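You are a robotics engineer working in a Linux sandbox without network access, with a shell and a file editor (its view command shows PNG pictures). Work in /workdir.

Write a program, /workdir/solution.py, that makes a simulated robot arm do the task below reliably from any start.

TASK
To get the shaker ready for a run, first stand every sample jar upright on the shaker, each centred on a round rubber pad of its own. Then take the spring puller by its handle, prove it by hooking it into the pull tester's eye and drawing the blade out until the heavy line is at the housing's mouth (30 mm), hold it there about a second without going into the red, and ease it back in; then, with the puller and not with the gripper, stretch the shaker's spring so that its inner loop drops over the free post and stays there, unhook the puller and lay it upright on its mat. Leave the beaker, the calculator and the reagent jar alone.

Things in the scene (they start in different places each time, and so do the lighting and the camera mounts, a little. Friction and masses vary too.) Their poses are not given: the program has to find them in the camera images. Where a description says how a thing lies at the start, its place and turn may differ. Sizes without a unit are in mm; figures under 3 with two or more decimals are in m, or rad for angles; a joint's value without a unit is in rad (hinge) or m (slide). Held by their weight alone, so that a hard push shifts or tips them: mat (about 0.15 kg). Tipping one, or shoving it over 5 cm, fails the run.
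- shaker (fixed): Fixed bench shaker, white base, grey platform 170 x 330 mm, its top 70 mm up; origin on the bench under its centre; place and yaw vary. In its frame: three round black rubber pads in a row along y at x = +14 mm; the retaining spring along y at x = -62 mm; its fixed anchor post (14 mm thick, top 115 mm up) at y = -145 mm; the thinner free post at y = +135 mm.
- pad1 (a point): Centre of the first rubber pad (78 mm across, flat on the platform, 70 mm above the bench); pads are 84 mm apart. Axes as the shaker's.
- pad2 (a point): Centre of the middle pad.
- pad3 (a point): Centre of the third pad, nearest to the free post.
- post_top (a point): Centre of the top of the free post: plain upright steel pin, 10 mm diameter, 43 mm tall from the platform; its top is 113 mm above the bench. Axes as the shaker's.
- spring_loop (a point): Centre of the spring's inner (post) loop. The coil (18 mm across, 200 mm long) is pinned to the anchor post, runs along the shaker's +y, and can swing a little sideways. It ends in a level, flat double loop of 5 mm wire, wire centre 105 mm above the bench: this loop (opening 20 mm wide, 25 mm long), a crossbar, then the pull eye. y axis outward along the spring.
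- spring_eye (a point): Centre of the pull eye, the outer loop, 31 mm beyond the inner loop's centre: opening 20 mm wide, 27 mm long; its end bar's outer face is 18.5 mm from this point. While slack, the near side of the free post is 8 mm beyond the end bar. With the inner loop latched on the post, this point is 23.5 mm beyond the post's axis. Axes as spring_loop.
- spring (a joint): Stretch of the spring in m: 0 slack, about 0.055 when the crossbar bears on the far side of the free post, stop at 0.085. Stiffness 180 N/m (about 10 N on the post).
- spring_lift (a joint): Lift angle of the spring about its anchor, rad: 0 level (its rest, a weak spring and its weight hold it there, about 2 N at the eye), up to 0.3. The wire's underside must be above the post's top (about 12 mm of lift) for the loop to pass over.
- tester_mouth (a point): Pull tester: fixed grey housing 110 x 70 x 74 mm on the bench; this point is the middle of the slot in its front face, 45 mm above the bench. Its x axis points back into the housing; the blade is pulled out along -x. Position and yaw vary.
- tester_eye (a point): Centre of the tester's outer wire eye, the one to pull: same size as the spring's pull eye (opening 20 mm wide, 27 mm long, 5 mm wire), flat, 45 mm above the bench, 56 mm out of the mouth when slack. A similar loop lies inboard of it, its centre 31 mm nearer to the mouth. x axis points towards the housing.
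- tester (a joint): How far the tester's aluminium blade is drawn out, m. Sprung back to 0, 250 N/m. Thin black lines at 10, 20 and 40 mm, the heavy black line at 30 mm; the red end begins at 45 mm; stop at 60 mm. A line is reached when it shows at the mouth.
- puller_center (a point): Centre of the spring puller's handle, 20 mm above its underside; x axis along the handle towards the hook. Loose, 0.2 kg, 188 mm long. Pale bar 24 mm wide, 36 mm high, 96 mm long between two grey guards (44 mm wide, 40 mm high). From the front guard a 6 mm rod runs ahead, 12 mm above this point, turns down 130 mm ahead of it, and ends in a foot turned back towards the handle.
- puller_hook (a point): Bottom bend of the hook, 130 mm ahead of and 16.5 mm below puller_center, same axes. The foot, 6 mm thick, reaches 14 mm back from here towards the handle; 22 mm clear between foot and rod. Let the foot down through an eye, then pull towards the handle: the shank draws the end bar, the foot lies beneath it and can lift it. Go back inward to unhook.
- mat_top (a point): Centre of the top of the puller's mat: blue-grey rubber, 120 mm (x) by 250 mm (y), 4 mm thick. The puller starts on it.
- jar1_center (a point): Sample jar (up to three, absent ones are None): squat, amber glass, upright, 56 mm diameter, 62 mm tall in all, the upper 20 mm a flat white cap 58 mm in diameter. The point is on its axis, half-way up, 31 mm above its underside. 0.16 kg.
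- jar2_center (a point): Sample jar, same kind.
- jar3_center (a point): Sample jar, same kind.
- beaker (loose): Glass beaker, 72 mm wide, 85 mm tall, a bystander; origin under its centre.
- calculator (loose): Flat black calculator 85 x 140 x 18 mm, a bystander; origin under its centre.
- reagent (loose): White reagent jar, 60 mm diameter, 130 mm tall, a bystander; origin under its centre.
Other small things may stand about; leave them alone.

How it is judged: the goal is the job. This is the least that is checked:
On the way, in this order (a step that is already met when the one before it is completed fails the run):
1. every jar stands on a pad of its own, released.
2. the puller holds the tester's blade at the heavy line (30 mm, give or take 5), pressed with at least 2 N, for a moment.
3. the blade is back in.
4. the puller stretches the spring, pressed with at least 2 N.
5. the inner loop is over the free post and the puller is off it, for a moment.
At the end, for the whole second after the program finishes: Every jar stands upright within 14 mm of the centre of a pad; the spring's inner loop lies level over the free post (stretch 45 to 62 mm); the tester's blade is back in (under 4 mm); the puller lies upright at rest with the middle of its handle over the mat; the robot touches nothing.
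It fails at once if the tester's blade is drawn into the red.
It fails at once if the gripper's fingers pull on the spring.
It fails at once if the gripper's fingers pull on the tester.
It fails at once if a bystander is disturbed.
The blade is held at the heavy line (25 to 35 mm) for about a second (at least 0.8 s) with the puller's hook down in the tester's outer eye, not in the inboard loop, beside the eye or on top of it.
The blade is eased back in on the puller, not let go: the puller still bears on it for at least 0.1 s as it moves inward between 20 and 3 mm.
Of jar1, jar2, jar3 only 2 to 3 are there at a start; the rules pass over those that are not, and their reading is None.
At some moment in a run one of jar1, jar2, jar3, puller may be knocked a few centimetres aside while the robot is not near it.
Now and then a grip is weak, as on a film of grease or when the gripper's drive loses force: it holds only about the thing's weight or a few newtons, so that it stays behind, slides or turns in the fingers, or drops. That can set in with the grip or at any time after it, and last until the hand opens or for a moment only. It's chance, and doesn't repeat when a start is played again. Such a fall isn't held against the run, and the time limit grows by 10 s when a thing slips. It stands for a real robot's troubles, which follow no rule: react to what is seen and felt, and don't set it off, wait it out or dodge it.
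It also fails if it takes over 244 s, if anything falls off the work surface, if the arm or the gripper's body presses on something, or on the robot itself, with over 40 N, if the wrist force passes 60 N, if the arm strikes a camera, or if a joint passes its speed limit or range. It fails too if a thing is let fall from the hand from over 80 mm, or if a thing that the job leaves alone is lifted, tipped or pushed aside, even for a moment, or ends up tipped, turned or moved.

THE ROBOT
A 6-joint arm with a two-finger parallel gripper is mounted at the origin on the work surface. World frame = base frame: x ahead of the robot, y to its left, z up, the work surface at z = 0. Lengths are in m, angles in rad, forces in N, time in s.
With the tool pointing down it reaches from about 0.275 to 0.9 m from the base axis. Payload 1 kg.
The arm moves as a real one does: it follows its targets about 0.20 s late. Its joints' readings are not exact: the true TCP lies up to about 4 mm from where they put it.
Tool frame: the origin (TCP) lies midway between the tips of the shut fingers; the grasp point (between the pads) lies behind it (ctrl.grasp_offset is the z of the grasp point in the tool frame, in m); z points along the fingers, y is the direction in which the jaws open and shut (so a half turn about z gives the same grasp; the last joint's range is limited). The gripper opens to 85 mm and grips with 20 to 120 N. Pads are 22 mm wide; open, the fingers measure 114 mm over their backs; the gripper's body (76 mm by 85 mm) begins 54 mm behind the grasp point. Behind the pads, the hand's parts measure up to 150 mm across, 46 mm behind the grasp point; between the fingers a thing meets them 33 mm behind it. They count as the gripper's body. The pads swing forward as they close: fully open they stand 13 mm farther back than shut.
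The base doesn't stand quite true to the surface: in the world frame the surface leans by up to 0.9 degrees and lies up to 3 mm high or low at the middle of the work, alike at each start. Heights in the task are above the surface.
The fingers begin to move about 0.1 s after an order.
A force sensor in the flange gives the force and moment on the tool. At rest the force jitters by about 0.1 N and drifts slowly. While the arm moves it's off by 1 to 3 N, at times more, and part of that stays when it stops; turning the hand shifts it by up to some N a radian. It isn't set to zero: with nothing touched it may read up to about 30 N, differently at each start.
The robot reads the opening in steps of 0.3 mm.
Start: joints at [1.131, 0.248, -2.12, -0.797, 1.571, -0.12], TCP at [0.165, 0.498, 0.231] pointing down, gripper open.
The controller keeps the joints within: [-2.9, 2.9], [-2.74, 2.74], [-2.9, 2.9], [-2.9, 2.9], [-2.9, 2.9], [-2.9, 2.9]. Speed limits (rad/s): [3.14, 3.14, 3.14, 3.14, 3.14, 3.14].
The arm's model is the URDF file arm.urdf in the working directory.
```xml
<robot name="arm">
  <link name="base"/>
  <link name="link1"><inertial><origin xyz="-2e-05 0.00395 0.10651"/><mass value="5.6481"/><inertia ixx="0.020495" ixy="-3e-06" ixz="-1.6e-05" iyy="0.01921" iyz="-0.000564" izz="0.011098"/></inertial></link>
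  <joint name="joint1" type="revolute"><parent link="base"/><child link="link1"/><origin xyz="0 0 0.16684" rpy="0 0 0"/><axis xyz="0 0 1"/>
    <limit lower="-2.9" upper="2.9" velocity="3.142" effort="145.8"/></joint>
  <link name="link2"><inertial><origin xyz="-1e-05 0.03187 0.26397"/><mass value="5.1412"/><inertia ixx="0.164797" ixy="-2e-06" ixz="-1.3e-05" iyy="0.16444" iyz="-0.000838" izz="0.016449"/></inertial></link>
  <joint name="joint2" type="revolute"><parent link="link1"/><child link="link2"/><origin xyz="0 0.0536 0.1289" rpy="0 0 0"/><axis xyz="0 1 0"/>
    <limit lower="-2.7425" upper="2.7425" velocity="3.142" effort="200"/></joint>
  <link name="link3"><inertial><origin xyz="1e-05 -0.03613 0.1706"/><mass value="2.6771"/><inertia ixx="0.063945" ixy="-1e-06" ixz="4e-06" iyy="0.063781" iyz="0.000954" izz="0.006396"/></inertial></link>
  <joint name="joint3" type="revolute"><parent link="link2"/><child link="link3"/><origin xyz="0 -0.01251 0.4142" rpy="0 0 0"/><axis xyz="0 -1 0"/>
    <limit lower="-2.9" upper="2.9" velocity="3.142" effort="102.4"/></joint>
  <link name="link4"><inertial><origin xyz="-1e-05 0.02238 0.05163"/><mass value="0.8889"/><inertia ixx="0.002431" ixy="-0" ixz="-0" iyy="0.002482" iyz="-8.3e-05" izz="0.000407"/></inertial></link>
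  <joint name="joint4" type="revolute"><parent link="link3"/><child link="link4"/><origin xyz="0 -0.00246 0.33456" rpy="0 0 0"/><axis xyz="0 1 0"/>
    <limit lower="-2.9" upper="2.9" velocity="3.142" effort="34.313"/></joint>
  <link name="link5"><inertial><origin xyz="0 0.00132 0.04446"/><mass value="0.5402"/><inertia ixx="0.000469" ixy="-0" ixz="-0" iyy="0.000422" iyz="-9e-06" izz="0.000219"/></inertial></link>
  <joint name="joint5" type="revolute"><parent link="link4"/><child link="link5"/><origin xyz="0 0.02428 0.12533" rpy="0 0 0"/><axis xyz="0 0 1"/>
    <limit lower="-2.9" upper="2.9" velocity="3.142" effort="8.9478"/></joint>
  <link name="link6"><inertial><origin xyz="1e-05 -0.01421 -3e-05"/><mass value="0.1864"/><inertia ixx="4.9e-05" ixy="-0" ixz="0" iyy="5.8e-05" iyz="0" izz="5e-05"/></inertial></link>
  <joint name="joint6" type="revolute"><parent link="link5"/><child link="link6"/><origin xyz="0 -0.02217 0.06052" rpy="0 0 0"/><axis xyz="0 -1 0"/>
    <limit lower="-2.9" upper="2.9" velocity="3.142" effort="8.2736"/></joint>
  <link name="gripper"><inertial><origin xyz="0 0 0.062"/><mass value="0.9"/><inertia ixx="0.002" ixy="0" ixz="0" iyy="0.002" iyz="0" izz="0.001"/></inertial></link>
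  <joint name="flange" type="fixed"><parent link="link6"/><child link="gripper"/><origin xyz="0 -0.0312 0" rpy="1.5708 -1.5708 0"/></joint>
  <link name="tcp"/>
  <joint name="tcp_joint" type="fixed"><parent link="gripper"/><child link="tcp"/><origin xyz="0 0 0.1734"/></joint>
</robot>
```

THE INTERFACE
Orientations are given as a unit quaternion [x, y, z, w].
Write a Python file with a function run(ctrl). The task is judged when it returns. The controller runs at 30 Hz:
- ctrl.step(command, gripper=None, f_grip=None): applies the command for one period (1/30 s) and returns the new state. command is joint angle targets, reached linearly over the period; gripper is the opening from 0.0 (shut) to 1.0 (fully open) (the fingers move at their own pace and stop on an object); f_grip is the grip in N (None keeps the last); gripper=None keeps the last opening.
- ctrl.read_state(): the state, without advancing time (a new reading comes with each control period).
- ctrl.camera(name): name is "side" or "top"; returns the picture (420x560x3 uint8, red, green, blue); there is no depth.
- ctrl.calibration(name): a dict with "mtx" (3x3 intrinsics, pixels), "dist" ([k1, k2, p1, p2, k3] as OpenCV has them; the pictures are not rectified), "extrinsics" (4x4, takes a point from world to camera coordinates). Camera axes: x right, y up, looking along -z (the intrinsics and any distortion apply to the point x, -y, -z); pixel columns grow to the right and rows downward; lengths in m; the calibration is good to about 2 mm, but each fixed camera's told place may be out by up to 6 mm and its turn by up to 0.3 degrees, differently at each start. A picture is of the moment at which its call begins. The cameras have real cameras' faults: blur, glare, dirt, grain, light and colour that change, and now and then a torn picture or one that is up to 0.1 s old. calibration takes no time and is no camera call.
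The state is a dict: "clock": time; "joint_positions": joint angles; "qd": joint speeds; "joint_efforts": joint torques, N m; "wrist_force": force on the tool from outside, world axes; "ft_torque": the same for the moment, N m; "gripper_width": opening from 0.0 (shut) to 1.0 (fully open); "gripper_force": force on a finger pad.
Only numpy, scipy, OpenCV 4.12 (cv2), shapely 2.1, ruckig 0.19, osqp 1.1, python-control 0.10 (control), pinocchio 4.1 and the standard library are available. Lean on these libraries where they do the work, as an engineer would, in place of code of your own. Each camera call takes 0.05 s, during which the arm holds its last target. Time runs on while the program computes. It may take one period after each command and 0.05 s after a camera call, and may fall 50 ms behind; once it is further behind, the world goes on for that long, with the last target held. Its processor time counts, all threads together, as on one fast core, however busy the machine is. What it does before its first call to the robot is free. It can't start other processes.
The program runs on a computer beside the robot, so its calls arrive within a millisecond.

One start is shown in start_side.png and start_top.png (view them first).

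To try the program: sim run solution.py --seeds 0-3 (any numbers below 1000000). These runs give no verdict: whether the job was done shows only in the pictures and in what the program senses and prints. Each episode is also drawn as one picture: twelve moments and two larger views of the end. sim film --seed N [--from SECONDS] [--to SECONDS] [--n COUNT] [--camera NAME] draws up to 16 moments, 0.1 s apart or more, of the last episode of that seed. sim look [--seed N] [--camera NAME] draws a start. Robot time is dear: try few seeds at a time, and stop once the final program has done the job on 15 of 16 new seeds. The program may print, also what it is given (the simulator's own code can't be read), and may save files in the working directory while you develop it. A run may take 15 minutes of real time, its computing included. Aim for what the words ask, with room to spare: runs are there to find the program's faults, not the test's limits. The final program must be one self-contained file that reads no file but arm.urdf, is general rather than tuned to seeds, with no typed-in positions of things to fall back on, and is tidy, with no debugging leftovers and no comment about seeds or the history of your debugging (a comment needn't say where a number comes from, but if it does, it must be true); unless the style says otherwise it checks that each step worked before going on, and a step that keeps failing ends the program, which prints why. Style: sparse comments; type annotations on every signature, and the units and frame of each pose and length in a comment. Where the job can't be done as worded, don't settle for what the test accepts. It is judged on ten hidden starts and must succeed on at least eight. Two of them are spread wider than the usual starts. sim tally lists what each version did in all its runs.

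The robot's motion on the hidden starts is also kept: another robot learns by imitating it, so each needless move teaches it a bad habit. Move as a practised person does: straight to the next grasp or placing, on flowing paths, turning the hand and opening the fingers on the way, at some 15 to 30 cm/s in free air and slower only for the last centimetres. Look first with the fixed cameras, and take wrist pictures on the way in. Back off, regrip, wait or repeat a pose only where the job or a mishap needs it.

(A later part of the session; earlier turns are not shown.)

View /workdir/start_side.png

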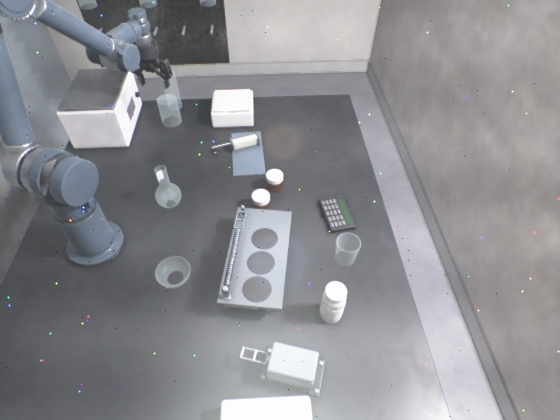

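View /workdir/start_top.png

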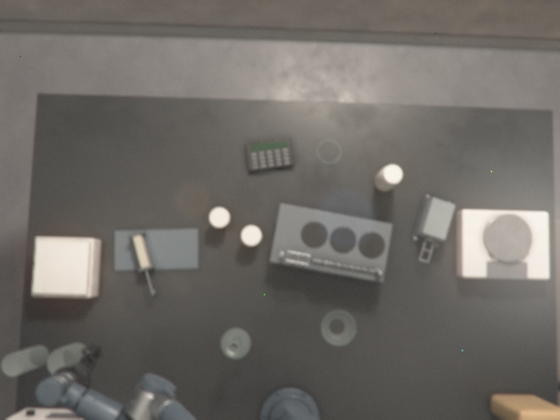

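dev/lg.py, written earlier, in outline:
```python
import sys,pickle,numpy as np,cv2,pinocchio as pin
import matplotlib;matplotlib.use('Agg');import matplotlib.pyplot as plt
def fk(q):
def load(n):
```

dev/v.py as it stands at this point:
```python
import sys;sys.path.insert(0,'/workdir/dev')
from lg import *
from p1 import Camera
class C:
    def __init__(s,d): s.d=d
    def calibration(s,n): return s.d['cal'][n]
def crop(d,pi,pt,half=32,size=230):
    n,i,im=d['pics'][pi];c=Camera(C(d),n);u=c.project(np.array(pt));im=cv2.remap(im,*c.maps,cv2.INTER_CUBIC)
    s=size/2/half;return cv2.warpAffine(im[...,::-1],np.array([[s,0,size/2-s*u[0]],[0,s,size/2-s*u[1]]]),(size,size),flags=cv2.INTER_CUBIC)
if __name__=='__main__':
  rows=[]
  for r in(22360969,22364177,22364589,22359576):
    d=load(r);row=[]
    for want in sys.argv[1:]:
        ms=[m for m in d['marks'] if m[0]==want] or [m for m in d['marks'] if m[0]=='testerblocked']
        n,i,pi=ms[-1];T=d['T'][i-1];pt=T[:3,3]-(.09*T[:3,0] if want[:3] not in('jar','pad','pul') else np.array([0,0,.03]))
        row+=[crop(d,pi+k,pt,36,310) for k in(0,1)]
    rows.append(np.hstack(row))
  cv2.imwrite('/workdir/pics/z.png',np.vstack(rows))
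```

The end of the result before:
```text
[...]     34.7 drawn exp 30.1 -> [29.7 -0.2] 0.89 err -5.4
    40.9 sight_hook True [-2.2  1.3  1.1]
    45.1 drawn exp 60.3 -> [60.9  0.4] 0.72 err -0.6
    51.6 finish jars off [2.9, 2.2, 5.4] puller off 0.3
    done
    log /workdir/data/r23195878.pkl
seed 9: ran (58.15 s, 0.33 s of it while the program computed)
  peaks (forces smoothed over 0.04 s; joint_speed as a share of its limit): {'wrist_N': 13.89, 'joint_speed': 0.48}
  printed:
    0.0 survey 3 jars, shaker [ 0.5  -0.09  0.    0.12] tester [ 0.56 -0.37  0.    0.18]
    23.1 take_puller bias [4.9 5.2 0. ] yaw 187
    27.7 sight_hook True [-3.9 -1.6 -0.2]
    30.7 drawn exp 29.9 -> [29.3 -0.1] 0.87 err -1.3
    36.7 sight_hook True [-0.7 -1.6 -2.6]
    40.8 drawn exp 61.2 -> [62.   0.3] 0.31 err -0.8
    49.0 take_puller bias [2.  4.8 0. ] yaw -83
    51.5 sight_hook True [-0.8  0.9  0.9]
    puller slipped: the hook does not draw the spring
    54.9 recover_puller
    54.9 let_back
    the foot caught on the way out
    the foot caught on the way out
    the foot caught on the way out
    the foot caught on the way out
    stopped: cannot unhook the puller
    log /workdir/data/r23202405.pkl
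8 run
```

```bash
cd /workdir; cat > dev/mk.py <<'E'
import sys;sys.path.insert(0,'/workdir/dev')
from lg import *
from v import crop
for r in sys.argv[2:]:
    d=load(r);print(r,' '.join('%s@%.1f'%(n,d['t'][min(i,len(d['t'])-1)]) for n,i,p in d['marks'] if d['t'][min(i,len(d['t'])-1)]>float(sys.argv[1])))
E
python3 dev/mk.py 38 23120950 23182562 23185038;python3 dev/mk.py 10 23195878
python3 - <<'E'
import sys;sys.path.insert(0,'/workdir/dev')
from lg import *
rows=[]
for r in(23120950,23182562,23185038,23202405):
    d=load(r);k=[m for m in d['marks'] if m[0]=='lay_down'][0][2]
    rows.append(np.hstack([cv2.resize(d['pics'][k][2][150:350,100:400],None,fx=2,fy=2),cv2.resize(d['pics'][k+1][2][100:300,150:400],None,fx=2,fy=2)])[...,::-1])
cv2.imwrite('pics/z.png',np.vstack(rows))
E
```

View /workdir/pics/z.png

```text
23120950 drawn@39.5 lift_out@41.2 finish@42.1 lay_down@42.1 review@46.0 review@48.5 drawn@48.5 drawn@48.5 drawn@48.5 drawn@48.5 drawn@48.5 drawn@48.5
23182562 review@40.0 drawn@40.0 drawn@40.0 drawn@40.0 drawn@40.0 drawn@40.0 drawn@40.0 reach_for@40.0 move_jar@43.0 review@45.6 reach_for@45.6 move_jar@47.5 review@49.7 review@50.9 drawn@50.9 drawn@50.9 drawn@50.9 drawn@50.9 drawn@50.9 drawn@50.9
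23185038 latch@38.3 drawn@41.0 lift_out@42.8 finish@43.8 lay_down@43.8 review@47.5 drawn@47.5 drawn@47.5 drawn@47.5 drawn@47.5 drawn@47.5 drawn@47.5 reach_for@47.5 move_jar@50.3 review@52.7 review@53.8 drawn@53.8 drawn@53.8 drawn@53.8 drawn@53.8 drawn@53.8 drawn@53.8
23195878 move_jar@10.4 review@13.7 reach_for@13.7 move_jar@16.4 review@18.2 back_off@18.2 review@19.6 reach_for@19.6 move_jar@20.7 review@23.7 reach_for@23.7 hook_in@27.4 sight_hook@31.9 drawn@31.9 prove@33.2 drawn@34.8 lift_out@37.1 hook_in@37.7 sight_hook@41.1 drawn@41.1 latch@42.5 drawn@45.2 lift_out@47.0 finish@48.0 lay_down@48.0 review@51.6 drawn@51.6 drawn@51.6 drawn@51.6 drawn@51.6 drawn@51.6 drawn@51.6
```

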